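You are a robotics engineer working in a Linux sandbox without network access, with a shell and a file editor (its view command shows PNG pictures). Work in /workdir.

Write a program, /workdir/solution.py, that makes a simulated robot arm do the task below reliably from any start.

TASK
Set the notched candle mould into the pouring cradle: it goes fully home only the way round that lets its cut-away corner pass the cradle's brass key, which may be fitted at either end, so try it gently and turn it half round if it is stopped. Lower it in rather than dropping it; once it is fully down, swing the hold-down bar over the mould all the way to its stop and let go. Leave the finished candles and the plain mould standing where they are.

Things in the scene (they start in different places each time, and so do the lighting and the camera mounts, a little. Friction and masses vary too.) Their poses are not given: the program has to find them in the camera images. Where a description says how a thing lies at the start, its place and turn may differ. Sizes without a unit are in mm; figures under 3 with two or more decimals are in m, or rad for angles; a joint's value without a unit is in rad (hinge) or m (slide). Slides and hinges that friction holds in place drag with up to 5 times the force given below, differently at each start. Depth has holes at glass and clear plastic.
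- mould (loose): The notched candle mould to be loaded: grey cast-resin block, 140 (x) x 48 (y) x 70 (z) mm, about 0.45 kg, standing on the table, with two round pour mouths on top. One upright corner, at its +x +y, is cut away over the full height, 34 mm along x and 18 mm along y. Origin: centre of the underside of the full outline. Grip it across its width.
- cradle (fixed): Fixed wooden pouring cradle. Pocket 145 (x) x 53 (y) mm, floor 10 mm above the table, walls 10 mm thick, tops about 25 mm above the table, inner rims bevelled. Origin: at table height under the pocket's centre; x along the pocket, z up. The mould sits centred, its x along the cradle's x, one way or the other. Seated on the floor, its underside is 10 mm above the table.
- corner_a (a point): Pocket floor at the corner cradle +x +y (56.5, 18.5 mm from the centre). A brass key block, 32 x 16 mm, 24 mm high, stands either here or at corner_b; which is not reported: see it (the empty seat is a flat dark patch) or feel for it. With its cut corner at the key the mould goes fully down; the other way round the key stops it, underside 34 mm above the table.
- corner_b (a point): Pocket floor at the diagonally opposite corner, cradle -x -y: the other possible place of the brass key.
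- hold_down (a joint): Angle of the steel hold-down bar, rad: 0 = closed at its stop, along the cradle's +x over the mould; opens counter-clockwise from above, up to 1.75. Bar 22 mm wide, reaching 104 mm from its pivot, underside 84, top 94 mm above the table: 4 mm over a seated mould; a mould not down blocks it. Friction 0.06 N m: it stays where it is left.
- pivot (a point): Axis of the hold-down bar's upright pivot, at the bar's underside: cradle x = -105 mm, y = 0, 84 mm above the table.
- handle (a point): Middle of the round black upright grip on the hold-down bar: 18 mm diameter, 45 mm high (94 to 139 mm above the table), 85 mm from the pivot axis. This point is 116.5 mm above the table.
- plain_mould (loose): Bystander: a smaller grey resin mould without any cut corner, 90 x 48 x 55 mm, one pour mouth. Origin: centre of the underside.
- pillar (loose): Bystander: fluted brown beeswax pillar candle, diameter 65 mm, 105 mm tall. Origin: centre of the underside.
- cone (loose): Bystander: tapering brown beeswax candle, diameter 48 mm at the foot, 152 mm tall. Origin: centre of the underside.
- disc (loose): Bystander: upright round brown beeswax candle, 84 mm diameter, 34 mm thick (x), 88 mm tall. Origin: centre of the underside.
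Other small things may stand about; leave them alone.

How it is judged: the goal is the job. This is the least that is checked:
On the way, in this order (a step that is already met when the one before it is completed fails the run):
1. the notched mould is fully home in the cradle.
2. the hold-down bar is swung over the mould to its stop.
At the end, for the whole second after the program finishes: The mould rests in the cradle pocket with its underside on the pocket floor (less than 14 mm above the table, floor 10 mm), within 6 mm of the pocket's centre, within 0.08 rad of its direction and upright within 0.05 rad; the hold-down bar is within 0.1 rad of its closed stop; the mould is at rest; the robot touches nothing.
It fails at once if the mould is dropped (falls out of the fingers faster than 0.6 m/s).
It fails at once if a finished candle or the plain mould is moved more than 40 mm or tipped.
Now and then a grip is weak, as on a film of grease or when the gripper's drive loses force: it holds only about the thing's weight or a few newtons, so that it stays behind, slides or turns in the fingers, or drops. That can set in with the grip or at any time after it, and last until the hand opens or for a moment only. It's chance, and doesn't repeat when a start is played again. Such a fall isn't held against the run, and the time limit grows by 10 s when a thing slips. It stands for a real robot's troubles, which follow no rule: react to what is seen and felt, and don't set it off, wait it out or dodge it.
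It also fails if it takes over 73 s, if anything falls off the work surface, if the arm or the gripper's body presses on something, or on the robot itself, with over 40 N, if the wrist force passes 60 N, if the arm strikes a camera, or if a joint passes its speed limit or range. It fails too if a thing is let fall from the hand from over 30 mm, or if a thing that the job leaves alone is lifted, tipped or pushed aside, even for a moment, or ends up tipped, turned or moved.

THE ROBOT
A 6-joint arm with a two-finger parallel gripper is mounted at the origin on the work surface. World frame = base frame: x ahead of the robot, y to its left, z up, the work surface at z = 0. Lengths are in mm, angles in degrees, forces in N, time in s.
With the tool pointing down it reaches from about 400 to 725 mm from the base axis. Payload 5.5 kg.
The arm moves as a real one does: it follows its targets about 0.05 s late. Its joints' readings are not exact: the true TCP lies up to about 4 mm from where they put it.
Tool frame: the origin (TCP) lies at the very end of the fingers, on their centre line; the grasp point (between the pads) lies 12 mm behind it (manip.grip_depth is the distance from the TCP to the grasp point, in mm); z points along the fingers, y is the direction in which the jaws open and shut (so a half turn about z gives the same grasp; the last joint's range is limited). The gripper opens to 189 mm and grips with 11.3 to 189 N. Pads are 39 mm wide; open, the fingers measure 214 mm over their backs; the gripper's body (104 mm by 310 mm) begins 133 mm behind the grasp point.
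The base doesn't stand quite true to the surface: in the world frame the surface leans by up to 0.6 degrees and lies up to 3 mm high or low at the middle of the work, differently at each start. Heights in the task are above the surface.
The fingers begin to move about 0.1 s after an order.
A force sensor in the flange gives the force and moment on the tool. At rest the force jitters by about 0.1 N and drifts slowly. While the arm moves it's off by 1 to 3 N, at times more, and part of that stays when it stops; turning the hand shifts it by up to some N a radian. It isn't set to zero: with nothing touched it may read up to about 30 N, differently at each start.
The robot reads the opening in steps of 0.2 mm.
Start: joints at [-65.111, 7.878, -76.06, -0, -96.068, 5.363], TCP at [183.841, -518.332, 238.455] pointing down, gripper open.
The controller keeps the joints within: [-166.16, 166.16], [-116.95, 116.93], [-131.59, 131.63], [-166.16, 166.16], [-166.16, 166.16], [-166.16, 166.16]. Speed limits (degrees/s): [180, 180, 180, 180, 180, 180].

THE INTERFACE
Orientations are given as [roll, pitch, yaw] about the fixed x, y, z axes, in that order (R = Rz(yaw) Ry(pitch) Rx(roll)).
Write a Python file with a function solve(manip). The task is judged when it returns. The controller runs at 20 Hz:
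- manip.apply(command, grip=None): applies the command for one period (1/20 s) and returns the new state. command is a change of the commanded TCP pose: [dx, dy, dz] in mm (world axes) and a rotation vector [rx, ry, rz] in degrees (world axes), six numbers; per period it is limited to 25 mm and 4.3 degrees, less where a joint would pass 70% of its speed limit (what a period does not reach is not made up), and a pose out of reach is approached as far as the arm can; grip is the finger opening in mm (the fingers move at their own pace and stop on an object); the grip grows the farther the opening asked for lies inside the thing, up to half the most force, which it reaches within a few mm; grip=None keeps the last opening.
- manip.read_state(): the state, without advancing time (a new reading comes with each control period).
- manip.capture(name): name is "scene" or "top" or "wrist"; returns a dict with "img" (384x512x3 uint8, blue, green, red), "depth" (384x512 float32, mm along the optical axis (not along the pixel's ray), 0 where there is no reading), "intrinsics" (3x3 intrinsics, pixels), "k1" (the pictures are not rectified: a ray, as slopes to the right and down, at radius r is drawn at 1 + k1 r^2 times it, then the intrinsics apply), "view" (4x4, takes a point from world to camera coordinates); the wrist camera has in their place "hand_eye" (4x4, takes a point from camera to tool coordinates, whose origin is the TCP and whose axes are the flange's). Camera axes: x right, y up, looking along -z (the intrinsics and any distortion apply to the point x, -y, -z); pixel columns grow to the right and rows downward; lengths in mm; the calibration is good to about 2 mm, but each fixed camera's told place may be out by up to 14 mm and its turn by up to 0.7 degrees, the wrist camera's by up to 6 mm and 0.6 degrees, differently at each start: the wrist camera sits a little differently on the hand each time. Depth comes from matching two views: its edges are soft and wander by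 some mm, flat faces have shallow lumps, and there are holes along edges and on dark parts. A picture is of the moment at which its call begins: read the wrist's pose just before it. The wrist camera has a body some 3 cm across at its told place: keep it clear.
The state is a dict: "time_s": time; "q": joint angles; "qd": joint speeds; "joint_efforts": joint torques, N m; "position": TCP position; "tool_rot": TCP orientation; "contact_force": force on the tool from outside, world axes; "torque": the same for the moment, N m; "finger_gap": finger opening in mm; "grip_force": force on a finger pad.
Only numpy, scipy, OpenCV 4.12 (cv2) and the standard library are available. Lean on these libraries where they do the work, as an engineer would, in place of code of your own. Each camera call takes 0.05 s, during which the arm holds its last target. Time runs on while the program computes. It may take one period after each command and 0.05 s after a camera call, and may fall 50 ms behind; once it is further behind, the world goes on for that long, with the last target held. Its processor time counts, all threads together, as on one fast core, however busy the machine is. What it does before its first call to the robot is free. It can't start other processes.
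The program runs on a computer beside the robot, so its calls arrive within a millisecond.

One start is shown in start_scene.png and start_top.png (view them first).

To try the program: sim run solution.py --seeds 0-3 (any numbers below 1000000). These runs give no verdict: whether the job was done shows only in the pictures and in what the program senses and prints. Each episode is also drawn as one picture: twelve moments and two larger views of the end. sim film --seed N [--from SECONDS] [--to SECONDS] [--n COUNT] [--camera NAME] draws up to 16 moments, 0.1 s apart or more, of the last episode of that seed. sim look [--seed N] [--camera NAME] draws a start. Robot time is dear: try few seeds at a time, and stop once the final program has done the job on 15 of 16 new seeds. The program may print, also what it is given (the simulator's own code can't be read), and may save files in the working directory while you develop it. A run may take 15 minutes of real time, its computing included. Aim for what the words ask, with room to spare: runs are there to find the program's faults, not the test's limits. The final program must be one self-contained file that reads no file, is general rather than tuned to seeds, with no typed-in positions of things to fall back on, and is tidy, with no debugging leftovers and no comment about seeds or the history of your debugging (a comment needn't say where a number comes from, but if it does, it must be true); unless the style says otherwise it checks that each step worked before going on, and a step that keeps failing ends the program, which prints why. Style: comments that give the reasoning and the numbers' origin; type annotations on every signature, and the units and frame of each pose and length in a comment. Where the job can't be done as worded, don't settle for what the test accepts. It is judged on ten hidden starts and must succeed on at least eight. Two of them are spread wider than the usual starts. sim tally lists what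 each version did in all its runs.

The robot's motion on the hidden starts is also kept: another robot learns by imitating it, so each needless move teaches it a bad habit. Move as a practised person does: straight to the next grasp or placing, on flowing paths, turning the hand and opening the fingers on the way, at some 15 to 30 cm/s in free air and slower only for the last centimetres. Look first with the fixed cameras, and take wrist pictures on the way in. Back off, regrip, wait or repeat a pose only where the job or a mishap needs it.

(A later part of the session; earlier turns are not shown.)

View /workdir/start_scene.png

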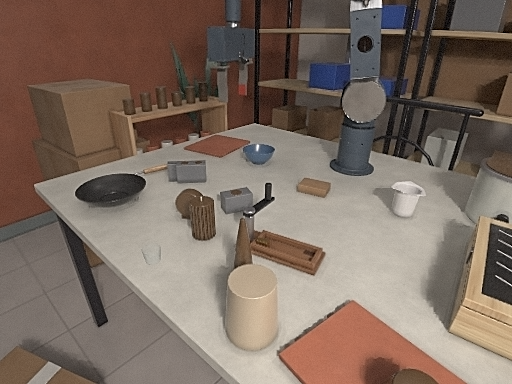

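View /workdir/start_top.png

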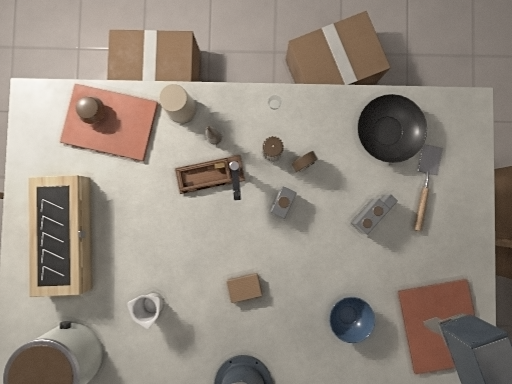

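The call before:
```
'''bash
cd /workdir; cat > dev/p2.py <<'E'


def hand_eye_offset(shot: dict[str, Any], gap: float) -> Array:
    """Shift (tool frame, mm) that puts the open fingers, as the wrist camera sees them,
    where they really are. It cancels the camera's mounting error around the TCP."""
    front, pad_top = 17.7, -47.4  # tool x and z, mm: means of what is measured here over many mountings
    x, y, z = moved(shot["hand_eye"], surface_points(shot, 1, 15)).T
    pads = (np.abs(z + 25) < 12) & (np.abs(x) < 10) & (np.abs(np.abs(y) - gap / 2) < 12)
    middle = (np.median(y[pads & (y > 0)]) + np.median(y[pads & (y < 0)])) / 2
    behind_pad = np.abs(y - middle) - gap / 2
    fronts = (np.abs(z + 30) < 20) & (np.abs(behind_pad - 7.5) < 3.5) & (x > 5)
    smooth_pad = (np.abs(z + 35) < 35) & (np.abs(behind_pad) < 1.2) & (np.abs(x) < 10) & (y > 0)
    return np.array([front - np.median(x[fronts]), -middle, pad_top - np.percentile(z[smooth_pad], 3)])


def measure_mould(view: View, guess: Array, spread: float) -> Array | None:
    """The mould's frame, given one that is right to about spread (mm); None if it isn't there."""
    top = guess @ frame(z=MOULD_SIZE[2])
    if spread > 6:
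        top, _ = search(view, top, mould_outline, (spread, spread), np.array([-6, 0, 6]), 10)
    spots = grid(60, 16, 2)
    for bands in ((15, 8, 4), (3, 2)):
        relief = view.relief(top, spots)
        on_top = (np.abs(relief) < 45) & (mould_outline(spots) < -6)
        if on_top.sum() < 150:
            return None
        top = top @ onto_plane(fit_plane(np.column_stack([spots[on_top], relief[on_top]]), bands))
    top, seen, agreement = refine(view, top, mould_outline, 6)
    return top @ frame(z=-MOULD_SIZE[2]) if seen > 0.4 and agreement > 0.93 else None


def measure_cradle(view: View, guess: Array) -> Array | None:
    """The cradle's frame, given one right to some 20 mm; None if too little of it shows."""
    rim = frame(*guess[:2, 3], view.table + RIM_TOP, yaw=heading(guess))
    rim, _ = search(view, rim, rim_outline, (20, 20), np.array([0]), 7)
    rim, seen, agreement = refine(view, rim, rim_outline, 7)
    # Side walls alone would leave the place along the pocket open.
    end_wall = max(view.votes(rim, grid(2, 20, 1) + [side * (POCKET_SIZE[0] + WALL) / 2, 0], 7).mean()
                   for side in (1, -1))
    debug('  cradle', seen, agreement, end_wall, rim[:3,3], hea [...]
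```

View /workdir/dev/a.png

```text
seed 0: ran (15.23 s, 0.08 s of it while the program computed)
  peaks (forces smoothed over 0.04 s; joint_speed as a share of its limit): {'wrist_N': 27.36, 'joint_speed': 0.41}
  printed:
    top [ 591.32 -180.55    0.  ] 101.14 [538.23 294.52   0.  ] 66.47 75.85 False [ 2.58 -0.34  0.21]
    look 2.13 [ 507.31 -252.57  207.46] 0.36
      mould None
    look 2.63 [ 586.48 -188.66  125.29] 0.97
      mould (array([ 578.48, -173.58,    1.53]), 101.25074528203147, 0.3381335928432176)
    held [-5.14  0.59 31.2 ] 179.97
    look 3.83 [ 575.32 -177.3    47.64] 1.3
      held [-5.99  0.72 30.24] [-179.62   -0.11 -179.71]
    look 5.73 [540.12 186.25 158.08] 2.95
      held [-5.75  0.61 34.4 ] [-179.33    0.38  179.63]
      cradle 0.73 0.99 0.99512196 [521.4  300.25  27.95] 67.42
      key -0.76 (75.89747269671248, 0.14434310793876648)
    look 6.38 [525.17 305.59 153.9 ] 3.62
      held [-6.46  0.33 34.4 ] [-179.72    0.63  179.2 ]
      cradle 0.28 1.0 0.98536587 [520.07 300.04  28.62] 67.04
      key -0.03 (76.41604725267491, 0.12753960490226746)
    look 6.73 [524.66 305.54 102.93] 3.79
      held [-6.34  0.53 34.43] [-179.42    0.68  179.55]
      cradle 0.29 0.99 1.0 [520.53 300.26  28.79] 67.39
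      key 0.0 (17.557821126248705, 0.049868062138557434)
    touch True [ 0.58  0.26  1.24 -0.05 -0.12  0.03]
    look 8.03 [523.09 306.53  49.46] 3.98
      held [-6.2   0.84 34.38] [-179.32    0.29  179.96]
    look 10.18 [417.86 257.56 181.38] 3.3
      bar (77.38083117574087, 0.7695974111557007)
      mould (array([-0.32,  2.08,  0.31]), -112.46213167566422, 1.0372147948959296)
    stop True [-20.17  -0.5  105.4 ]
    look 13.88 [514.01 280.72 170.36] 3.45
      bar (0.3452350597462294, 0.8043558597564697)
    saved r0 t=13.93
seed 0 drawn, picture: /workdir/pics/film_14_0.png
1 run
0.23 [ 0.4  0.3  0.  -0. ] [ 183.8 -518.2  238. ] e [-0.4 -0.3 -0. ] F [  4.    7.1 -11.9] g 68.0 188.5 0.0
0.28 [ 1.4  1.1  0.  -0. ] [ 184.  -518.1  238. ] e [-1.6 -1.4 -0. ] F [  2.6   5.8 -11.9] g 68.0 188.5 0.0
0.33 [ 3.   2.4  0.  -0.1] [ 185.6 -517.5  238.4] e [-3.  -3.2  0.3] F [  1.7   4.  -11.4] g 68.0 182.0 0.0
0.38 [ 4.8  3.9  0.  -0.1] [ 188.8 -515.2  238.8] e [-4.6 -4.8  0.8] F [  1.    4.8 -11.1] g 68.0 170.1 0.0
0.43 [ 6.7  5.5  0.  -0.1] [ 193.7 -510.8  238.9] e [-6.4 -5.9  0.9] F [  1.2   4.7 -12. ] g 68.0 156.1 0.0
0.48 [ 8.4  6.8  0.  -0.2] [ 200.5 -504.8  238.9] e [-8.  -6.7  0.9] F [  2.5   5.6 -12.6] g 68.0 141.5 0.0
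0.53 [ 9.5  7.7  0.  -0.2] [ 209.  -497.7  239. ] e [-9.1 -7.4  1. ] F [  2.3   7.  -13.6] g 68.0 126.5 0.0
0.58 [10.   8.1  0.  -0.2] [ 218.6 -490.   239.1] e [-9.4 -7.8  1.1] F [  1.2   7.  -13.2] g 68.0 111.6 0.0
0.63 [10.   8.1  0.  -0.2] [ 228.7 -481.9  239.2] e [-9.3 -7.8  1.1] F [  3.4   7.9 -12.5] g 68.0 96.5 0.0
0.68 [10.   8.1  0.  -0.2] [ 238.9 -473.6  239.2] e [-9.1 -7.8  1.2] F [  2.    8.  -12.2] g 68.0 81.7 0.0
0.73 [10.   8.1  0.  -0.2] [ 249.  -465.4  239.3] e [-9.1 -7.7  1.2] F [  3.3   6.8 -12.6] g 68.0 72.7 0.0
0.78 [10.   8.1  0.  -0.2] [ 259.  -457.2  239.3] e [-9.  -7.7  1.2] F [  2.3   7.8 -11.6] g 68.0 69.7 0.0
0.83 [10.   8.1  0.  -0.2] [ 269.1 -449.1  239.3] e [-9.  -7.6  1.2] F [  2.3   6.6 -11.2] g 68.0 68.6 0.0
0.88 [10.   8.1  0.  -0.2] [ 279.1 -440.9  239.3] e [-8.9 -7.6  1.3] F [  2.7   6.2 -12.4] g 68.0 68.2 0.0
0.93 [10.   8.1  0.  -0.2] [ 289.1 -432.8  239.3] e [-8.9 -7.6  1.2] F [  3.5   6.5 -13.5] g 68.0 68.2 0.0
0.98 [10.   8.1  0.  -0.2] [ 299.1 -424.6  239.3] e [-8.9 -7.6  1.2] F [  3.4   6.7 -13. ] g 68.0 68.0 0.0
1.03 [10.   8.1  0.  -0.2] [ 309.1 -416.4  239.3] e [-8.9 -7.6  1.2] F [  4.    7.8 -11.1] g 68.0 68.0 0.0
1.08 [10.   8.1  0.  -0.2] [ 319.2 -408.3  239.3] e [-8.9 -7.6  1.2] F [  3.4   7.9 -11.8] g 68.0 68.0 0.0
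1.13 [10.   8.1  0.  -0.2] [ 329.1 -400.2  239.3] e [-8.9 -7.6  1.2] F [  4.6   7.7 -12.5] g 68.0 68.0 0.0
1.18 [10.   8.1  0.  -0.2] [ 339.  -391.8  239.3] e [-9.  -7.4  1.2] F [  4.6   6.7 -12.2] g 68.0 68.0 0.0
1.23 [10.   8.1  0.  -0.2] [ 348.6 -383.3  239.3] e [-9.4 -7.1  1.2] F [  4.2   6.7 -12.7] g 68.0 68.0 0.0
1.28 [10.   8.1  0.  -0.2] [ 358.  -374.6  239. ] e [-10.1  -6.5   0.9] F [  2.4   7.5 -10.6] g 68.0 68.0 0.0
1.33 [10.   8.1  0.  -0.2] [ 367.  -365.7  237.8] e [-11.1  -5.7  -0.2] F [  1.8   8.3 -13.3] g 68.0 68.0 0.0
1.38 [10.   8.1  0.  -0.2] [ 376.4 -357.2  237.1] e [-11.7  -5.3  -1. ] F [  4.3   9.1 -13.3] g 68.0 68.0 0.0
1.43 [10.   8.1  0.  -0.2] [ 386.2 -349.   236.8] e [-11.9  -5.3  -1.2] F [  4.1   6.3 -12.5] g 68.0 68.0 0.0
1.48 [10.   8.1  0.  -0.2] [ 396.2 -340.9  236.8] e [-11.9  -5.4  -1.3] F [  3.9   7.2 -12. ] g 68.0 68.0 0.0
1.53 [10.   8.1  0.  -0.2] [ 406.3 -332.9  236.8] e [-11.8  -5.6  -1.3] F [  2.6   7.5 -12.5] g 68.0 68.0 0.0
1.58 [10.   8.1  0.  -0.2] [ 416.4 -324.9  236.8] e [-11.7  -5.7  -1.3] F [  4.3   7.9 -11.8] g 68.0 68.0 0.0
1.63 [10.   8.1  0.  -0.2] [ 426.6 -317.   236.8] e [-11.5  -5.9  -1.2] F [  4.4   6.7 -11. ] g 68.0 68.0 0.0
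1.68 [10.   8.1 -0.3 -0.2] [ 436.8 -309.   236.8] e [-11.3  -6.1  -1. ] F [  3.5   6.8 -12. ] g 68.0 68.0 0.0
1.73 [10.   8.1 -1.3 -0.2] [ 446.7 -300.9  236.3] e [-11.4  -6.1  -0.1] F [  5.7   7.5 -11.5] g 68.0 68.0 0.0
1.78 [10.   8.1 -2.7 -0.2] [ 456.  -292.4  235. ] e [-12.1  -5.8   1.2] F [  1.8   7.8 -10.4] g 68.0 68.0 0.0
1.83 [10.   8.1 -4.3 -0.2] [ 465.6 -284.2  232.3] e [-12.5  -5.7   2.8] F [  3.5   7.5 -10.2] g 68.0 68.0 0.0
1.88 [10.   8.1 -6.1 -0.2] [ 475.6 -276.1  227.8] e [-12.5  -5.8   4.4] F [  4.6   6.7 -10.6] g 68.0 68.0 0.0
1.93 [10.   8.1 -7.6 -0.2] [ 485.7 -268.1  221.7] e [-12.4  -5.9   5.9] F [  4.2   7.8 -11.1] g 68.0 68.0 0.0
1.98 [10.   8.1 -8.6 -0.2] [ 496.2 -260.2  214.9] e [-11.9  -6.2   7.6] F [  3.9   6.8 -11.6] g 68.0 68.0 0.0
2.03 [10.   8.1 -9.1 -0.2] [ 507.3 -252.6  207.5] e [-10.8  -6.7   9.4] F [  5.2   7.6 -11.2] g 68.0 68.0 0.0
2.13 [10.   8.1 -9.2 -0.2] [ 519.9 -243.5  198.1] e [-8.2 -5.7  9.2] F [-5.   1.8 -5.2] g 68.0 68.0 0.0
2.18 [10.   8.1 -9.2 -0.2] [ 528.2 -236.8  190.9] e [-9.9 -7.2 11.2] F [ 1.1  6.  -9.8] g 68.0 68.0 0.0
2.23 [10.   8.1 -9.2 -0.2] [ 538.4 -228.9  181.6] e [-9.7 -7.5 11. ] F [  4.3   7.2 -10.6] g 68.0 68.0 0.0
2.28 [10.   8.1 -9.2 -0.2] [ 547.7 -220.5  171.4] e [-10.3  -7.2  10. ] F [  5.9   8.7 -10.8] g 68.0 68.0 0.0
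2.33 [ 9.5  7.7 -9.2 -0.2] [ 556.3 -212.   160.7] e [-11.3  -6.4   8.4] F [  4.4   9.  -13.7] g 68.0 68.0 0.0
2.38 [ 8.4  6.8 -9.2 -0.2] [ 564.7 -204.   150.6] e [-11.3  -5.3   7.4] F [  4.1   7.9 -13.8] g 68.0 68.0 0.0
2.43 [ 6.7  5.5 -9.2 -0.1] [ 572.6 -197.3  141.1] e [-10.1  -4.    7. ] F [  6.2   8.9 -12.9] g 68.0 68.0 0.0
2.48 [ 4.8  3.9 -9.2 -0.1] [ 579.6 -192.   132.3] e [-8.  -2.7  7.5] F [  4.8   8.5 -15. ] g 68.0 68.0 0.0
2.53 [ 3.   2.4 -9.2 -0.1] [ 586.5 -188.7  125.3] e [-4.  -1.8  9.6] F [ 4.6  8.2 -9.8] g 68.0 68.0 0.0
2.63 [ 1.4  1.1 -9.2 -0. ] [ 591.8 -186.5  116.6] e [-0.1 -0.7 10. ] F [ 3.3  6.4 -4.5] g 68.0 68.0 0.0
2.68 [ 0.2  0.4 -9.1 -0. ] [ 593.3 -186.   109.5] e [ 1.2 -0.6 12. ] F [  5.5   7.4 -10.3] g 68.0 68.0 0.0
2.73 [-0.7  0.4 -9.1  0. ] [ 593.6 -185.6  100.1] e [ 2.2 -0.7 11.8] F [  6.4   7.5 -13.3] g 68.0 68.0 0.0
2.78 [-1.4  0.7 -9.   0. ] [ 592.7 -185.2   90.6] e [ 2.6 -1.  11.4] F [  6.3   7.1 -13.6] g 68.0 68.0 0.0
2.83 [-1.9  1.1 -9.   0. ] [ 591.2 -184.6   81.4] e [ 3.1 -1.4 11.1] F [  5.4   7.2 -10.5] g 68.0 68.0 0.0
2.88 [-2.2  1.2 -9.   0. ] [ 589.  -183.5   71.7] e [ 3.2 -1.5 10.4] F [  5.6   6.1 -11.1] g 68.0 68.0 0.0
2.93 [-2.2  1.2 -8.5  0. ] [ 586.4 -182.2   61.8] e [ 2.8 -1.5  8.9] F [  5.4   8.  -12.1] g 68.0 68.0 0.0
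2.98 [-1.9  1.1 -7.4  0. ] [ 583.7 -180.9   52.5] e [ 2.  -1.2  7.1] F [  4.    6.9 -13.2] g 68.0 68.0 0.0
3.03 [-1.4  0.7 -6.   0. ] [ 581.5 -179.9   44.7] e [ 1.2 -0.9  5.2] F [  4.6   7.  -13.1] g 68.0 68.0 0.0
3.08 [-0.7  0.4 -4.3  0. ] [ 580.1 -179.1   38.8] e [ 0.4 -0.5  3.6] F [  4.5   8.3 -14.1] g 68.0 68.0 0.0
3.13 [-0.2  0.1 -2.7  0. ] [ 579.5 -178.7   35. ] e [ 0.1 -0.2  2.5] F [  3.7   7.  -14.6] g 68.0 68.0 0.0
3.18 [ 0.   0.  -1.3  0. ] [ 579.6 -178.6   33.1] e [ 0.2 -0.1  1.8] F [  4.2   6.6 -13.7] g 38.0 68.0 0.0
3.23 [ 0.   0.  -0.3  0. ] [ 579.9 -178.6   32.4] e [ 0.4 -0.1  1.4] F [  4.7   6.5 -12.7] g 38.0 68.0 0.0
3.28 [0. 0. 0. 0.] [ 580.  -178.6   32.2] e [ 0.6 -0.1  1.3] F [  4.6   6.9 -11.6] g 38.0 61.4 0.0
3.33 [0. 0. 0. 0.] [ 580.  -178.5   32.2] e [ 0.6 -0.   1.2] F [  4.7   6.9 -11.6] g 38.0 49.5 0.0
3.38 [0. 0. 0. 0.] [ 580.  -178.5   32.2] e [ 0.6 -0.   1.2] F [  4.9   5.8 -10.2] g 38.0 47.7 94.3
3.43 [0.  0.  0.3 0. ] [ 580.  -178.5   32.2] e [0.6 0.  0.9] F [  4.7   5.7 -10.2] g 38.0 47.7 94.3
3.48 [0.  0.  1.1 0. ] [ 580.  -178.5   32.2] e [ 0.6  0.  -0.2] F [ 4.4  5.7 -9.9] g 38.0 47.7 94.3
3.53 [0.  0.  2.4 0. ] [ 580.  -178.5   32.2] e [ 0.6  0.  -2.6] F [  5.4   5.6 -10.5] g 38.0 47.7 94.3
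3.58 [0. 0. 4. 0.] [ 578.7 -178.1   32.5] e [-0.8  0.4 -6.3] F [  6.8   6.3 -17.5] g 38.0 47.7 94.3
3.63 [0.  0.  5.5 0. ] [ 575.8 -177.4   34.6] e [-3.7  1.1 -9.8] F [  2.1   6.8 -22.8] g 38.0 47.7 94.3
3.68 [0.  0.  6.9 0. ] [ 574.7 -177.2   39.8] e [ -4.8   1.3 -11.4] F [  2.8   7.7 -20.2] g 38.0 47.7 94.3
3.73 [0. 0. 8. 0.] [ 575.3 -177.3   47.6] e [ -4.1   1.2 -11.6] F [  4.2   7.5 -19.1] g 38.0 47.7 94.3
3.83 [0.  0.  8.5 0. ] [ 578.1 -177.9   59.7] e [-1.4  0.6 -8. ] F [  6.7   6.3 -22.3] g 38.0 47.7 94.3
3.88 [0.  0.  8.5 0. ] [ 577.9 -177.8   66.7] e [-1.6  0.7 -9.5] F [  5.    7.  -19.6] g 38.0 47.7 94.3
3.93 [0.  0.  8.5 0. ] [ 577.9 -177.9   75.6] e [-1.5  0.6 -9. ] F [  3.    8.1 -17.5] g 38.0 47.7 94.3
3.98 [0.  0.  8.5 0. ] [ 578.3 -177.9   84.6] e [-1.1  0.6 -8.6] F [  3.9   7.6 -15.6] g 38.0 47.7 94.3
4.03 [-0.1  0.5  8.5  0.1] [ 578.5 -177.9   93.3] e [-0.9  0.1 -8.4] F [  4.   7. -16.] g 38.0 47.7 94.3
4.08 [-0.2  1.8  8.5  0.5] [ 578.5 -177.3  101.8] e [-0.7 -1.1 -8.3] F [  5.2   4.6 -16.6] g 38.0 47.7 94.3
4.13 [-0.4  3.8  8.5  1.1] [ 578.3 -175.4  110.3] e [-0.5 -3.  -8.3] F [  5.1   2.3 -16.9] g 38.0 47.7 94.3
4.18 [-0.7  6.2  8.5  1.9] [ 577.8 -171.7  118.8] e [-0.3 -5.5 -8.3] F [  4.7   2.3 -16.9] g 38.0 47.7 94.3
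4.23 [-0.9  8.6  8.   2.6] [ 577.1 -165.5  127.2] e [-0.1 -7.9 -7.9] F [  4.5   1.9 -15.5] g 38.0 47.7 94.3
4.28 [-1.2 10.7  6.9  3.2] [ 576.2 -156.8  135.1] e [ 0.2 -9.9 -6.9] F [  4.1   4.2 -15.5] g 38.0 47.7 94.3
4.33 [-1.3 12.2  5.5  3.6] [ 575.4 -146.1  142.3] e [  0.7 -11.4  -5.2] F [  1.8   5.2 -17.2] g 38.0 47.7 94.3
4.38 [-1.4 12.8  4.   3.8] [ 576.  -134.1  149.6] e [  2.6 -12.2  -1.9] F [ -0.    7.2 -16.8] g 38.0 47.7 94.3
4.43 [-1.4 12.8  2.4  3.8] [ 576.9 -121.5  155.7] e [  5.  -12.4   1.8] F [  3.7   7.3 -12.2] g 38.0 47.7 94.3
4.48 [-1.4 12.8  1.1  3.8] [ 576.4 -108.5  159. ] e [  5.9 -12.2   3.9] F [  2.9   8.3 -14. ] g 38.0 47.7 94.3
4.53 [-1.4 12.8  0.3  3.8] [575.2 -95.5 160.3] e [  6.  -12.    4.9] F [  3.5   8.4 -15.7] g 38.0 47.7 94.3
4.58 [-1.4 12.8  0.   3.8] [573.4 -82.5 160.5] e [  5.7 -11.9   5.2] F [  2.7   6.7 -15.8] g 38.0 47.7 94.3
4.63 [-1.4 12.8  0.   3.8] [571.4 -69.6 160.4] e [  5.  -11.7   5.1] F [  2.4   7.5 -16.7] g 38.0 47.7 94.3
4.68 [-1.4 12.8  0.   3.8] [569.4 -56.7 160.3] e [  4.4 -11.6   5. ] F [  0.8   4.5 -15.6] g 38.0 47.7 94.3
4.73 [-1.4 12.8  0.   3.8] [567.6 -43.8 160.3] e [  4.  -11.6   4.9] F [  1.4   5.7 -15.6] g 38.0 47.7 94.1
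4.78 [-1.4 12.8  0.   3.8] [565.8 -31.  160.3] e [  3.5 -11.6   4.9] F [ -0.4   5.9 -16.1] g 38.0 47.9 41.1
4.83 [-1.4 12.8  0.   3.8] [564.1 -18.1 160.3] e [  3.2 -11.6   4.9] F [ -0.2   6.3 -16. ] g 38.0 47.9 37.2
4.88 [-1.4 12.8  0.   3.8] [562.7  -5.3 160.2] e [  3.3 -11.6   4.9] F [  0.8   5.5 -15.4] g 38.0 47.7 94.5
4.93 [-1.4 12.8  0.   3.8] [561.4   7.6 160.2] e [  3.3 -11.5   4.9] F [  0.8   7.5 -16. ] g 38.0 47.7 94.5
4.98 [-1.4 12.8  0.   3.8] [560.   20.4 160.2] e [  3.3 -11.5   4.9] F [  1.1   5.2 -15.1] g 38.0 47.7 94.5
5.03 [-1.4 12.8  0.   3.8] [558.6  33.2 160.2] e [  3.3 -11.5   4.9] F [  0.4   5.1 -16.5] g 38.0 47.7 94.5
5.08 [-1.4 12.8  0.   3.8] [557.2  46.  160.3] e [  3.3 -11.5   4.9] F [ -1.    5.6 -17.8] g 38.0 47.7 94.5
5.13 [-1.4 12.8  0.   3.8] [555.8  58.9 160.2] e [  3.3 -11.5   4.9] F [ -2.9   4.6 -18.1] g 38.0 47.7 94.5
5.18 [-1.4 12.8  0.   3.8] [554.4  71.7 160.2] e [  3.3 -11.5   4.9] F [ -1.4   2.6 -17. ] g 38.0 47.7 94.5
5.23 [-1.4 12.8  0.   3.8] [552.6  84.4 160.2] e [  2.8 -11.6   4.9] F [ -0.4   3.6 -16.8] g 38.0 47.7 94.5
5.28 [-1.4 12.8  0.   3.8] [550.5  97.  160.2] e [  2.2 -11.8   4.9] F [ -0.8   3.4 -15. ] g 38.0 47.7 94.5
5.33 [-1.4 12.8  0.   3.8] [548.  109.5 159.4] e [  1.  -12.2   4.1] F [ -1.5   4.2 -15.6] g 38.0 47.7 94.5
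5.38 [-1.4 12.8  0.   3.8] [545.7 121.9 158.4] e [  0.1 -12.5   3.1] F [ -2.9   4.2 -17.3] g 38.0 47.7 94.5
5.43 [-1.4 12.8  0.   3.8] [544.2 134.6 158.1] e [ -0.  -12.7   2.7] F [ -2.3   2.6 -17. ] g 38.0 47.7 94.5
5.48 [-1.4 12.8  0.   3.8] [543.  147.4 158. ] e [  0.2 -12.7   2.7] F [ -2.5   1.8 -16.6] g 38.0 47.7 94.5
5.53 [-1.4 12.8  0.   3.8] [541.9 160.3 158. ] e [  0.6 -12.6   2.7] F [ -1.8   2.2 -15.8] g 38.0 47.7 94.5
5.58 [-1.4 12.8  0.   3.8] [541.  173.3 158.1] e [  1.  -12.5   2.7] F [ -3.3   2.1 -15.6] g 38.0 47.7 94.5
5.63 [-1.4 12.8  0.   3.8] [540.1 186.2 158.1] e [  1.5 -12.3   2.7] F [ -2.8   3.1 -16.5] g 38.0 47.7 94.5
5.73 [-1.4 12.8  0.   3.8] [538.6 201.1 158.1] e [  1.3 -10.3   2.8] F [ -0.1 -10.2 -14.4] g 38.0 47.7 94.5
5.78 [-1.5 12.8  0.2  3.9] [537.3 211.5 158.2] e [  1.6 -12.7   2.6] F [ -1.3  -3.  -15.6] g 38.0 47.7 94.5
5.83 [-1.9 12.7  0.8  4. ] [535.9 224.2 158.5] e [  2.1 -12.8   2.1] F [ -0.5   0.  -17.7] g 38.0 47.7 94.5
5.88 [-2.2 12.7  1.3  4. ] [534.1 237.  159.2] e [  2.5 -12.6   1.6] F [ -1.2  -0.9 -15.6] g 38.0 47.7 94.5
5.93 [-2.3 12.6  1.5  4.1] [531.8 249.7 160.5] e [  2.6 -12.5   1.3] F [ -0.1   0.9 -15.6] g 38.0 47.7 94.5
5.98 [-2.1 12.   1.3  3.8] [529.6 262.3 162. ] e [  2.4 -12.    1.5] F [ -1.2   1.8 -15.3] g 38.0 47.7 94.5
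6.03 [-1.6 10.6  0.5  3.3] [527.6 274.2 163.3] e [  2.1 -10.7   2.4] F [ -1.6   1.4 -15.1] g 38.0 47.7 94.5
6.08 [-1.1  8.6 -0.9  2.6] [526.  284.8 163.8] e [ 1.6 -8.7  3.7] F [ -2.3   3.2 -15.6] g 38.0 47.7 94.5
6.13 [-0.7  6.2 -2.4  1.9] [524.7 293.1 162.9] e [ 1.  -6.6  5.2] F [ -2.4   2.  -14.2] g 38.0 47.7 94.5
6.18 [-0.4  3.8 -3.9  1.1] [522.9 298.3 160.4] e [-0.4 -5.2  6.7] F [ -2.4   1.5 -13.3] g 38.0 47.7 94.5
6.23 [-0.2  1.8 -5.5  0.5] [522.8 302.2 157.4] e [-0.3 -3.1  9.2] F [ -5.5  -1.3 -17.3] g 38.0 47.7 94.5
6.28 [-0.1  0.5 -6.9  0.1] [525.2 305.6 153.9] e [ 2.1 -0.2 12.6] F [ -1.1   2.1 -11.2] g 38.0 47.7 94.5
6.38 [ 0.  0. -8.  0.] [525.8 306.3 144.9] e [ 2.7  0.6 11.6] F [-1.7 -1.2 -8.5] g 38.0 47.7 94.5
6.43 [-0.2  0.1 -8.4 -0.1] [525.7 306.3 137.6] e [ 2.8  0.4 12.7] F [ -1.5  -0.6 -13.7] g 38.0 47.7 94.5
6.48 [-0.4  0.2 -8.3 -0.2] [525.4 306.1 128.4] e [ 2.9  0.1 11.8] F [ -1.8  -1.  -16.2] g 38.0 47.7 94.5
6.53 [-0.2  0.1 -8.4 -0.1] [524.9 305.8 119.5] e [ 2.6 -0.3 11.2] F [ -2.4  -2.  -16.3] g 38.0 47.7 94.5
6.58 [ 0.  0. -8.  0.] [524.7 305.6 110.9] e [ 2.4 -0.5 10.7] F [ -2.1  -1.  -16.6] g 38.0 47.7 94.5
6.63 [ 0.   0.  -6.9  0. ] [524.7 305.5 102.9] e [ 2.3 -0.5  9.6] F [ -1.4  -0.5 -16.8] g 38.0 47.7 94.5
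6.73 [ 0.   0.  -5.5  0. ] [524.  305.1  94. ] e [ 1.7 -1.   6.3] F [ -1.8  -1.4 -12. ] g 38.0 47.7 94.5
6.78 [ 0.1  0.1 -3.9  0.1] [524.2 305.2  89.9] e [ 1.8 -0.9  6. ] F [ -1.9  -0.9 -16.1] g 38.0 47.7 94.5
6.83 [ 0.1  0.1 -2.7  0.2] [524.1 305.2  85.6] e [ 1.7 -1.   4.4] F [ -0.5  -1.5 -17.9] g 38.0 47.7 94.5
6.88 [ 0.1  0.1 -2.1  0.1] [523.8 305.2  82.5] e [ 1.3 -1.1  3.3] F [ -0.9  -0.1 -16.5] g 38.0 47.7 94.5
6.93 [ 0.   0.  -1.7  0. ] [523.5 305.5  80.1] e [ 1.  -0.8  2.7] F [ -1.3  -0.2 -15.9] g 38.0 47.7 94.5
6.98 [ 0.   0.  -1.4  0. ] [523.2 305.7  78.2] e [ 0.7 -0.5  2.2] F [ -1.8  -0.3 -16.2] g 38.0 47.7 94.5
7.03 [ 0.   0.  -1.4  0. ] [523.  305.9  76.6] e [ 0.5 -0.4  2.1] F [ -1.1  -1.5 -16.6] g 38.0 47.7 94.5
7.08 [ 0.   0.  -1.4  0. ] [523.  305.9  75.1] e [ 0.4 -0.3  2. ] F [ -1.3  -0.6 -16. ] g 38.0 47.7 94.5
7.13 [ 0.   0.  -1.4  0. ] [522.9 306.   73.6] e [ 0.4 -0.2  2. ] F [ -1.8  -0.1 -15.3] g 38.0 47.7 94.5
7.18 [ 0.   0.  -1.4  0. ] [522.8 306.1  72.1] e [ 0.3 -0.2  1.9] F [ -1.4  -0.  -15.5] g 38.0 47.7 94.5
7.23 [ 0.   0.  -1.4  0. ] [522.7 306.1  70.6] e [ 0.2 -0.2  1.8] F [ -0.8   0.3 -16.3] g 38.0 47.7 94.5
7.28 [ 0.   0.  -1.4  0. ] [522.7 306.1  69.1] e [ 0.1 -0.2  1.8] F [ -0.5  -0.5 -16.2] g 38.0 47.7 94.5
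7.33 [ 0.   0.  -1.4  0. ] [522.6 306.1  67.6] e [ 0.1 -0.2  1.7] F [ -1.1  -1.2 -16.5] g 38.0 47.7 94.5
7.38 [ 0.   0.  -1.4  0. ] [522.6 306.1  66.1] e [ 0.1 -0.2  1.7] F [ -0.9  -1.1 -15.9] g 38.0 47.7 94.5
7.43 [ 0.   0.  -1.4  0. ] [522.6 306.1  64.6] e [ 0.1 -0.2  1.7] F [ -1.   -1.  -16.2] g 38.0 47.7 94.5
7.48 [ 0.   0.  -1.4  0. ] [522.6 306.1  63.2] e [ 0.  -0.1  1.7] F [ -0.5  -0.8 -16.4] g 38.0 47.7 94.5
7.53 [ 0.   0.  -1.4  0. ] [522.6 306.1  61.7] e [ 0.  -0.2  1.6] F [ -0.4  -0.2 -16. ] g 38.0 47.7 94.5
7.58 [ 0.   0.  -1.4  0. ] [522.5 306.1  60.2] e [ 0.  -0.2  1.6] F [ -0.2  -0.3 -16.4] g 38.0 47.7 94.5
7.63 [ 0.   0.  -1.4  0. ] [522.5 306.1  58.8] e [ 0.  -0.1  1.6] F [ -0.8  -0.2 -16.3] g 38.0 47.7 94.5
7.68 [ 0.   0.  -1.4  0. ] [522.5 306.1  57.3] e [ 0.  -0.1  1.6] F [ -1.2  -0.3 -16. ] g 38.0 47.7 94.5
7.73 [ 0.   0.  -1.4  0. ] [522.5 306.1  55.9] e [ 0.  -0.1  1.6] F [ -0.9   0.3 -16.4] g 38.0 47.7 94.5
7.78 [ 0.   0.  -1.4  0. ] [522.5 306.1  54.4] e [-0.  -0.1  1.6] F [ -0.5   0.4 -16.7] g 38.0 47.7 94.5
7.83 [ 0.   0.  -1.4  0. ] [522.5 306.1  53. ] e [-0.  -0.1  1.6] F [ -0.9  -0.3 -15.8] g 38.0 47.7 94.5
7.88 [ 0.   0.  -1.4  0. ] [522.6 306.1  51.6] e [ 0.  -0.1  1.6] F [ -0.9  -0.5 -15.3] g 38.0 47.7 94.5
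7.93 [ 0.   0.  -1.4  0. ] [522.5 306.2  50.1] e [ 0.  -0.1  1.6] F [ -0.7   0.1 -14. ] g 38.0 47.7 94.5
7.98 [ 0.   0.  -1.4  0. ] [522.8 306.3  49.5] e [0.3 0.  2.5] F [-5.3 -6.2 14.6] g 38.0 47.7 94.5
8.03 [0.  0.  2.3 0. ] [523.1 306.5  49.5] e [0.6 0.3 0.1] F [-4.4 -4.8 15.3] g 38.0 47.7 94.5
8.13 [0. 0. 0. 0.] [523.1 306.5  49.5] e [0.6 0.3 0.2] F [-3.8 -4.9 14.8] g 62.0 47.7 94.5
8.18 [0. 0. 0. 0.] [523.1 306.5  49.5] e [0.6 0.2 0.1] F [-3.9 -4.9 15.2] g 62.0 47.7 94.5
8.23 [0. 0. 0. 0.] [523.1 306.5  49.3] e [0.6 0.3 0. ] F [ 2.5  1.1 -8.5] g 62.0 54.0 0.0
8.28 [0. 0. 0. 0.] [523.1 306.5  49.3] e [ 0.5  0.3 -0. ] F [ 0.3  0.1 -9.6] g 62.0 59.2 0.0
8.33 [0.  0.  0.3 0. ] [523.  306.5  49.3] e [ 0.5  0.2 -0.3] F [-1.3 -1.1 -9.7] g 62.0 61.0 0.0
8.38 [0.  0.  1.2 0. ] [523.  306.5  49.3] e [ 0.5  0.2 -1.5] F [ -1.4  -0.3 -10.3] g 62.0 61.6 0.0
8.43 [0.  0.  2.5 0. ] [522.4 306.   49.3] e [-0.1 -0.2 -4. ] F [ -0.4  -0.3 -10.9] g 62.0 61.9 0.0
8.48 [0.  0.  4.1 0. ] [520.2 304.5  49.5] e [-2.3 -1.7 -8. ] F [ -1.3  -1.3 -15.7] g 62.0 61.9 0.0
8.53 [0.  0.  5.7 0. ] [518.6 303.4  52.2] e [ -3.9  -2.9 -11. ] F [ -2.   -0.6 -17.2] g 62.0 61.9 0.0
8.58 [0.  0.  7.2 0. ] [518.6 303.4  58.3] e [ -3.9  -2.9 -12. ] F [ -1.6  -1.1 -16.4] g 62.0 62.1 0.0
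8.63 [0.  0.  8.2 0. ] [519.4 303.9  66.6] e [ -3.1  -2.3 -11.9] F [ -1.2  -2.2 -14.9] g 62.0 62.1 0.0
8.68 [0.  0.  8.7 0. ] [520.2 304.5  76. ] e [ -2.3  -1.8 -11.3] F [ -0.9  -1.2 -13.4] g 62.0 62.1 0.0
8.73 [0.  0.  8.8 0. ] [520.6 304.8  85.4] e [ -1.9  -1.4 -10.7] F [  0.4  -0.2 -11.7] g 62.0 62.1 0.0
8.78 [0.  0.  8.8 0. ] [520.8 305.   94.4] e [ -1.7  -1.3 -10.4] F [  0.4  -0.7 -12.2] g 62.0 62.1 0.0
8.83 [0.  0.  8.8 0. ] [520.9 305.  103.3] e [ -1.6  -1.2 -10.3] F [ -1.5  -0.5 -13.1] g 62.0 62.1 0.0
8.88 [0.  0.  8.8 0. ] [521.  305.1 112.2] e [ -1.6  -1.2 -10.3] F [ -1.4  -0.4 -13.3] g 62.0 62.1 0.0
8.93 [-0.2 -0.1  8.8  0.1] [520.9 305.1 121. ] e [ -1.4  -1.1 -10.3] F [ -2.8  -0.8 -12.2] g 62.0 62.1 0.0
8.98 [-0.8 -0.4  8.8  0.5] [520.7 304.9 129.7] e [ -0.8  -0.9 -10.3] F [ -1.1  -0.9 -11.6] g 62.0 62.1 0.0
9.03 [-1.6 -0.8  8.7  1.1] [520.  304.4 138.4] e [  0.1  -0.6 -10.3] F [ -0.2  -1.7 -11.1] g 62.0 62.1 0.0
9.08 [-2.6 -1.2  8.2  1.8] [518.3 303.7 147.1] e [ 1.  -0.2 -9.9] F [ -1.3  -1.1 -11.3] g 62.0 62.1 0.0
9.13 [-3.7 -1.7  7.2  2.5] [515.6 302.4 155.2] e [ 2.   0.4 -9. ] F [  0.6  -0.6 -10.7] g 62.0 62.1 0.0
9.18 [-4.6 -2.2  5.7  3.2] [512.2 300.9 162.6] e [ 3.2  1.  -7.3] F [ -1.   -2.3 -14.2] g 62.0 62.1 0.0
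9.23 [-5.3 -2.5  4.1  3.6] [509.5 300.1 170.7] e [ 5.8  2.7 -3.3] F [ 0.1 -0.6 -9.6] g 62.0 62.1 0.0
9.28 [-5.6 -2.6  2.5  3.8] [505.7 298.7 176.6] e [7.6 3.9 0.1] F [ 1.5 -1.3 -8.9] g 62.0 62.1 0.0
9.33 [-5.6 -2.6  1.2  3.9] [500.5 296.5 179.7] e [8.  4.3 2. ] F [  1.3  -1.5 -10.9] g 62.0 62.1 0.0
9.38 [-5.6 -2.6  0.3  3.9] [494.9 293.9 181. ] e [8.  4.4 3.1] F [  0.6  -1.9 -10.8] g 62.0 62.1 0.0
9.43 [-5.6 -2.6  0.   3.9] [488.7 290.8 181.4] e [7.3 4.  3.4] F [  0.4  -1.  -10.6] g 62.0 62.1 0.0
9.48 [-5.6 -2.6  0.   3.9] [482.2 287.6 181.3] e [6.5 3.4 3.3] F [  1.2  -2.3 -11.7] g 62.0 62.1 0.0
9.53 [-5.6 -2.6  0.   3.9] [475.9 284.6 181.2] e [5.8 3.  3.2] F [  1.6  -2.7 -12.5] g 62.0 62.1 0.0
9.58 [-5.6 -2.6  0.   3.9] [470.2 281.9 181.1] e [5.7 3.  3.2] F [  1.9  -2.4 -11.7] g 62.0 62.1 0.0
9.63 [-5.6 -2.6  0.   3.9] [464.7 279.3 181.2] e [5.8 3.1 3.2] F [  3.   -3.  -11.8] g 62.0 62.1 0.0
9.68 [-5.6 -2.6  0.   3.9] [459.  276.7 181.2] e [5.8 3.1 3.2] F [  3.2  -3.1 -12. ] g 62.0 62.1 0.0
9.73 [-5.6 -2.6  0.   3.9] [453.4 274.1 181.2] e [5.7 3.1 3.2] F [  3.   -2.7 -12.4] g 62.0 62.1 0.0
9.78 [-5.6 -2.6  0.   3.9] [447.8 271.5 181.2] e [5.7 3.1 3.2] F [  2.9  -2.8 -12. ] g 62.0 62.1 0.0
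9.83 [-5.6 -2.6  0.   3.9] [442.2 268.9 181.2] e [5.7 3.2 3.2] F [  3.8  -1.9 -11.7] g 62.0 62.1 0.0
9.88 [-5.6 -2.6  0.   3.8] [436.6 266.2 181.3] e [5.7 3.2 3.3] F [  2.8  -3.4 -12.1] g 62.0 62.1 0.0
9.93 [-5.3 -2.5  0.   3.6] [431.  263.7 181.3] e [5.4 3.1 3.3] F [  2.5  -2.2 -12.7] g 62.0 62.1 0.0
9.98 [-4.6 -2.2  0.   3.2] [425.8 261.2 181.3] e [4.8 2.8 3.3] F [  2.5  -2.1 -12.8] g 62.0 62.1 0.0
10.03 [-3.7 -1.7  0.   2.5] [421.4 259.2 181.3] e [4.1 2.5 3.4] F [  3.6  -0.8 -13.3] g 62.0 62.1 0.0
10.08 [-2.6 -1.2  0.   1.8] [417.9 257.6 181.4] e [3.2 2.1 3.4] F [  4.1  -1.7 -11.9] g 62.0 62.1 0.0
10.18 [-1.6 -0.8 -0.3  1.1] [414.9 256.2 181.1] e [1.9 1.5 3.5] F [  6.5  -1.3 -11.6] g 62.0 62.1 0.0
10.23 [-0.8 -0.4 -1.1  0.5] [413.6 255.5 180.2] e [1.3 1.2 3.6] F [  4.   -2.4 -11.2] g 62.0 62.1 0.0
10.28 [-0.2 -0.1 -2.3  0.1] [412.7 255.  178.6] e [0.6 0.8 4.3] F [  4.4  -3.3 -10.7] g 62.0 62.1 0.0
10.33 [ 0.   0.  -3.8  0. ] [412.4 254.9 175.7] e [0.4 0.7 5.2] F [  5.1  -2.6 -10.3] g 62.0 62.1 0.0
10.38 [ 0.   0.  -5.2  0. ] [412.3 254.8 171.4] e [0.3 0.6 6.1] F [  4.5  -2.1 -10.8] g 62.0 62.1 0.0
10.43 [ 0.   0.  -6.5  0. ] [412.3 254.8 166. ] e [0.2 0.6 7.2] F [  5.3  -2.1 -11. ] g 62.0 62.1 0.0
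10.48 [ 0.   0.  -7.3  0. ] [412.3 254.8 159.6] e [0.2 0.6 8.1] F [  5.2  -1.9 -10.8] g 62.0 62.1 0.0
10.53 [ 0.   0.  -7.6  0. ] [412.3 254.9 152.6] e [0.3 0.7 8.7] F [  4.6  -3.2 -10.6] g 62.0 62.1 0.0
10.58 [ 0.   0.  -7.6  0. ] [412.4 254.9 145.2] e [0.3 0.6 8.9] F [  4.8  -2.5 -10.9] g 62.0 62.1 0.0
10.63 [ 0.   0.  -7.3  0. ] [412.3 254.8 137.6] e [0.3 0.6 8.6] F [  5.9  -3.9 -11.8] g 62.0 62.1 0.0
10.68 [ 0.   0.  -6.5  0. ] [412.3 254.8 130.3] e [0.2 0.6 7.8] F [  5.7  -2.5 -11.3] g 62.0 62.1 0.0
10.73 [ 0.   0.  -5.2  0. ] [412.2 254.7 123.6] e [0.1 0.5 6.3] F [  4.9  -2.8 -13.1] g 62.0 62.1 0.0
10.78 [ 0.   0.  -3.8  0. ] [412.  254.6 118.2] e [-0.   0.4  4.7] F [  3.9  -2.9 -13.2] g 62.0 62.1 0.0
10.83 [ 0.   0.  -2.3  0. ] [411.9 254.5 114.2] e [-0.2  0.3  3.1] F [  4.5  -2.6 -13.3] g 19.0 62.1 0.0
10.88 [ 0.   0.  -1.1  0. ] [411.8 254.4 111.8] e [-0.3  0.2  1.7] F [  4.6  -2.1 -12.7] g 19.0 62.1 0.0
10.93 [ 0.   0.  -0.3  0. ] [411.8 254.4 110.7] e [-0.3  0.2  0.9] F [  4.7  -2.5 -13.2] g 19.0 55.6 0.0
10.98 [0. 0. 0. 0.] [411.8 254.4 110.4] e [-0.3  0.2  0.6] F [  5.   -2.1 -12.3] g 19.0 43.4 0.0
11.03 [0. 0. 0. 0.] [411.8 254.4 110.3] e [-0.3  0.2  0.5] F [  4.9  -2.1 -12.2] g 19.0 29.7 0.0
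11.08 [0. 0. 0. 0.] [411.7 254.4 110.3] e [-0.3  0.2  0.5] F [  2.1  -5.4 -11.4] g 19.0 22.7 0.5
11.13 [0. 0. 0. 0.] [411.7 254.4 110.2] e [-0.4  0.2  0.4] F [  1.8  -3.7 -11.7] g 19.0 20.2 1.3
11.18 [ 0.1  0.2 -0.  -0.1] [411.7 254.3 110.1] e [-0.5 -0.   0.3] F [  2.6  -3.3 -10.5] g 19.0 19.6 1.2
11.23 [ 0.4  0.6  0.  -0.5] [411.6 254.3 109.8] e [-1.  -0.6 -0. ] F [  4.1  -3.9 -10.2] g 19.0 19.1 0.8
11.28 [ 0.9  1.2  0.  -1. ] [411.1 254.4 108.7] e [-2.4 -1.8 -1.1] F [  3.9  -2.7 -11.3] g 19.0 19.1 0.0
11.33 [ 1.6  1.9  0.  -1.7] [410.5 254.4 106.9] e [-4.6 -3.7 -2.8] F [  2.9  -3.6 -14. ] g 19.0 19.1 0.0
11.38 [ 2.3  2.6 -0.  -2.4] [411.2 255.7 105.9] e [-6.3 -5.1 -3.9] F [  2.1  -5.3 -10.7] g 19.0 19.1 1.1
11.43 [ 3.   3.2  0.  -3. ] [413.2 258.1 105.6] e [-7.3 -5.8 -4.2] F [  1.   -5.1 -11.6] g 19.0 19.1 1.4
11.48 [ 3.7  3.4 -0.  -3.4] [416.1 261.1 105.4] e [-8.1 -6.2 -4.4] F [ -0.8  -3.8 -12.3] g 19.0 19.1 1.5
11.53 [ 4.1  3.4  0.  -3.6] [419.8 264.5 105.3] e [-8.5 -6.2 -4.5] F [ -1.   -3.6 -11.2] g 19.0 19.1 1.5
11.58 [ 4.3  3.1  0.  -3.6] [423.9 267.9 105.3] e [-8.7 -5.9 -4.5] F [ -1.3  -2.4 -12. ] g 19.0 19.1 1.6
11.63 [ 4.5  2.8  0.  -3.6] [428.2 271.3 105.2] e [-8.9 -5.3 -4.6] F [-1.3 -4.  -9.5] g 19.0 19.1 1.5
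11.68 [ 4.7  2.6  0.  -3.6] [432.7 274.8 105.2] e [-9.1 -4.4 -4.6] F [ 2.  -7.1 -9.8] g 19.0 19.1 1.2
11.73 [ 4.8  2.3  0.  -3.6] [437.3 278.1 105.2] e [-9.4 -3.4 -4.6] F [  1.7  -6.5 -11.1] g 19.0 19.1 1.2
11.78 [ 5.   1.9  0.  -3.6] [442.2 280.9 105.2] e [-9.4 -2.5 -4.6] F [  1.1  -5.9 -11. ] g 19.0 19.1 1.2
11.83 [ 5.1  1.6  0.  -3.6] [447.4 283.3 105.2] e [-9.3 -1.7 -4.6] F [ -1.2  -5.3 -11.3] g 19.0 19.1 1.2
11.88 [ 5.2  1.3  0.  -3.6] [452.8 285.4 105.2] e [-9.  -0.9 -4.6] F [ -1.2  -5.1 -10.9] g 19.0 19.1 1.3
11.93 [ 5.2  1.   0.  -3.6] [458.1 287.  105.2] e [-9.  -0.3 -4.5] F [ -0.5  -2.2 -10.6] g 19.0 19.1 1.4
11.98 [ 5.3  0.7 -0.  -3.6] [463.3 288.2 105.3] e [-9.1  0.2 -4.5] F [ -2.6  -0.6 -11.4] g 19.0 19.1 1.5
12.03 [ 5.3  0.3  0.  -3.6] [468.6 289.  105.2] e [-9.1  0.7 -4.5] F [ -3.2  -0.1 -12.8] g 19.0 19.1 1.5
12.08 [ 5.3 -0.   0.  -3.6] [473.9 289.4 105.2] e [-9.2  1.1 -4.6] F [ -2.7   1.3 -11.7] g 19.0 19.1 1.5
12.13 [ 5.3 -0.3  0.  -3.6] [479.3 289.5 105.3] e [-9.1  1.5 -4.5] F [ -3.2   1.1 -12.8] g 19.0 19.1 1.5
12.18 [ 5.  -0.6 -0.  -3.4] [484.5 289.2 105.2] e [-8.8  1.9 -4.6] F [ -2.6   1.7 -12.1] g 19.0 19.1 1.5
12.23 [ 4.3 -0.8  0.  -3. ] [489.4 288.7 105.2] e [-8.2  2.2 -4.6] F [ -2.8   1.9 -11.3] g 19.0 19.1 1.5
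12.28 [ 3.4 -0.8  0.  -2.4] [493.7 287.9 105.2] e [-7.4  2.2 -4.6] F [ -2.4   1.9 -12.4] g 19.0 19.1 1.4
12.33 [ 2.4 -0.7 -0.  -1.7] [497.1 287.2 105.2] e [-6.4  2.1 -4.6] F [ -2.    2.2 -11. ] g 19.0 19.1 1.4
12.38 [ 1.7 -0.5  0.  -1.2] [499.5 286.5 105.2] e [-5.7  2.  -4.6] F [ -3.1   1.7 -12.3] g 19.0 19.1 1.3
12.43 [ 1.4 -0.4  0.  -1. ] [501.2 286.  105.2] e [-5.4  1.9 -4.6] F [ -2.8   2.2 -12.8] g 19.0 19.1 1.3
12.48 [ 1.2 -0.4  0.  -0.8] [502.6 285.6 105.3] e [-5.2  1.9 -4.5] F [ -2.5   2.5 -13.4] g 19.0 19.1 1.3
12.53 [ 1.  -0.3  0.  -0.7] [503.8 285.  105.6] e [-5.   1.6 -4.2] F [ -3.2   2.1 -14.4] g 19.0 19.1 1.2
12.58 [ 1.  -0.4  0.  -0.7] [505.2 284.4 106.3] e [-4.6  1.5 -3.5] F [ -3.1   0.9 -14.6] g 19.0 19.1 1.2
12.63 [ 1.  -0.4  0.  -0.7] [506.8 283.9 107.1] e [-4.   1.3 -2.7] F [ -4.3   0.5 -14. ] g 19.0 19.1 1.2
12.68 [ 1.  -0.4  0.  -0.7] [508.4 283.5 107.7] e [-3.4  1.3 -2. ] F [ -3.9  -0.4 -14.6] g 19.0 19.1 1.2
12.73 [ 1.  -0.4  0.  -0.7] [509.9 283.  108.3] e [-2.9  1.1 -1.5] F [ -3.9   0.1 -14. ] g 19.0 19.1 1.2
12.78 [ 1.  -0.4 -0.  -0.7] [511.3 282.5 108.8] e [-2.4  1.1 -1. ] F [ -3.4   1.  -13.9] g 19.0 19.1 1.2
12.83 [ 1.  -0.4  0.  -0.7] [512.6 282.  109.1] e [-2.   1.  -0.7] F [ -3.5   0.3 -13.7] g 19.0 19.1 1.2
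12.88 [ 1.  -0.4  0.  -0.7] [513.2 281.6 109.2] e [-2.5  1.  -0.6] F [-17.3  13.4 -14.2] g 19.0 19.1 9.9
12.93 [-2.3  0.9  0.   0. ] [513.2 281.4 109.2] e [-0.1 -0.1 -0.6] F [-18.   14.2 -13. ] g 19.0 19.1 11.0
12.98 [0. 0. 0. 0.] [513.2 281.5 109.2] e [-0.2 -0.  -0.6] F [-16.4   8.9 -13.6] g 50.0 19.1 9.0
13.03 [0. 0. 0. 0.] [513.2 281.5 109.2] e [-0.2 -0.  -0.6] F [-16.4   9.  -13.6] g 50.0 19.1 8.9
13.08 [0. 0. 0. 0.] [513.6 281.1 109.2] e [ 0.2 -0.4 -0.5] F [ -0.1   2.  -12.6] g 50.0 25.6 0.0
13.13 [0. 0. 0. 0.] [513.6 281.  109.3] e [ 0.2 -0.5 -0.5] F [ -1.9  -1.1 -12.1] g 50.0 37.8 0.0
13.18 [0.  0.  0.3 0. ] [513.6 281.  109.3] e [ 0.2 -0.5 -0.8] F [ -1.3  -1.2 -12.1] g 50.0 45.7 0.0
13.23 [0.  0.  1.2 0. ] [513.6 281.  109.3] e [ 0.2 -0.5 -2. ] F [ -1.   -0.9 -12. ] g 50.0 48.6 0.0
13.28 [0.  0.  2.4 0. ] [513.4 280.9 109.7] e [ 0.  -0.6 -4. ] F [ -0.9  -1.  -14.8] g 50.0 49.5 0.0
13.33 [0.  0.  3.9 0. ] [512.9 280.5 111.9] e [-0.5 -1.  -5.7] F [ -2.4  -0.7 -14.6] g 50.0 49.7 0.0
13.38 [0.  0.  5.3 0. ] [512.7 280.4 116.1] e [-0.7 -1.1 -6.7] F [ -1.5  -0.6 -15. ] g 50.0 50.0 0.0
13.43 [0.  0.  6.4 0. ] [512.7 280.4 122. ] e [-0.6 -1.1 -7.2] F [ -2.3   0.  -13.3] g 50.0 50.0 0.0
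13.48 [0. 0. 7. 0.] [513.  280.6 129. ] e [-0.4 -0.9 -7.2] F [ -2.4   0.1 -13.2] g 50.0 50.0 0.0
13.53 [0.  0.  7.1 0. ] [513.4 280.5 136.7] e [-0.  -1.  -6.7] F [ -1.3   0.6 -13.5] g 50.0 50.0 0.0
13.58 [0. 0. 7. 0.] [513.7 280.5 144.3] e [ 0.3 -1.  -6.1] F [ -0.7  -1.2 -12.3] g 50.0 50.0 0.0
13.63 [0.  0.  6.4 0. ] [513.8 280.6 151.6] e [ 0.4 -0.9 -5.2] F [ -1.8  -1.4 -12.7] g 50.0 50.0 0.0
13.68 [0.  0.  5.3 0. ] [513.9 280.7 158.1] e [ 0.5 -0.9 -3.9] F [ -0.8  -0.4 -10.9] g 50.0 50.0 0.0
13.73 [0.  0.  3.9 0. ] [514.  280.7 163.4] e [ 0.6 -0.8 -2.5] F [ -0.9  -0.3 -10.8] g 50.0 50.0 0.0
13.78 [0.  0.  2.4 0. ] [514.  280.7 167.2] e [ 0.7 -0.8 -1.2] F [ -1.1  -0.3 -10.2] g 50.0 50.0 0.0
13.83 [0.  0.  1.2 0. ] [514.  280.8 169.4] e [ 0.7 -0.7 -0.1] F [ -1.9  -0.9 -10.8] g 50.0 50.0 0.0
13.88 [0.  0.  0.3 0. ] [514.  280.7 170.4] e [ 0.6 -0.8  0.6] F [ -1.6  -0.  -11.2] g 50.0 50.0 0.0
```

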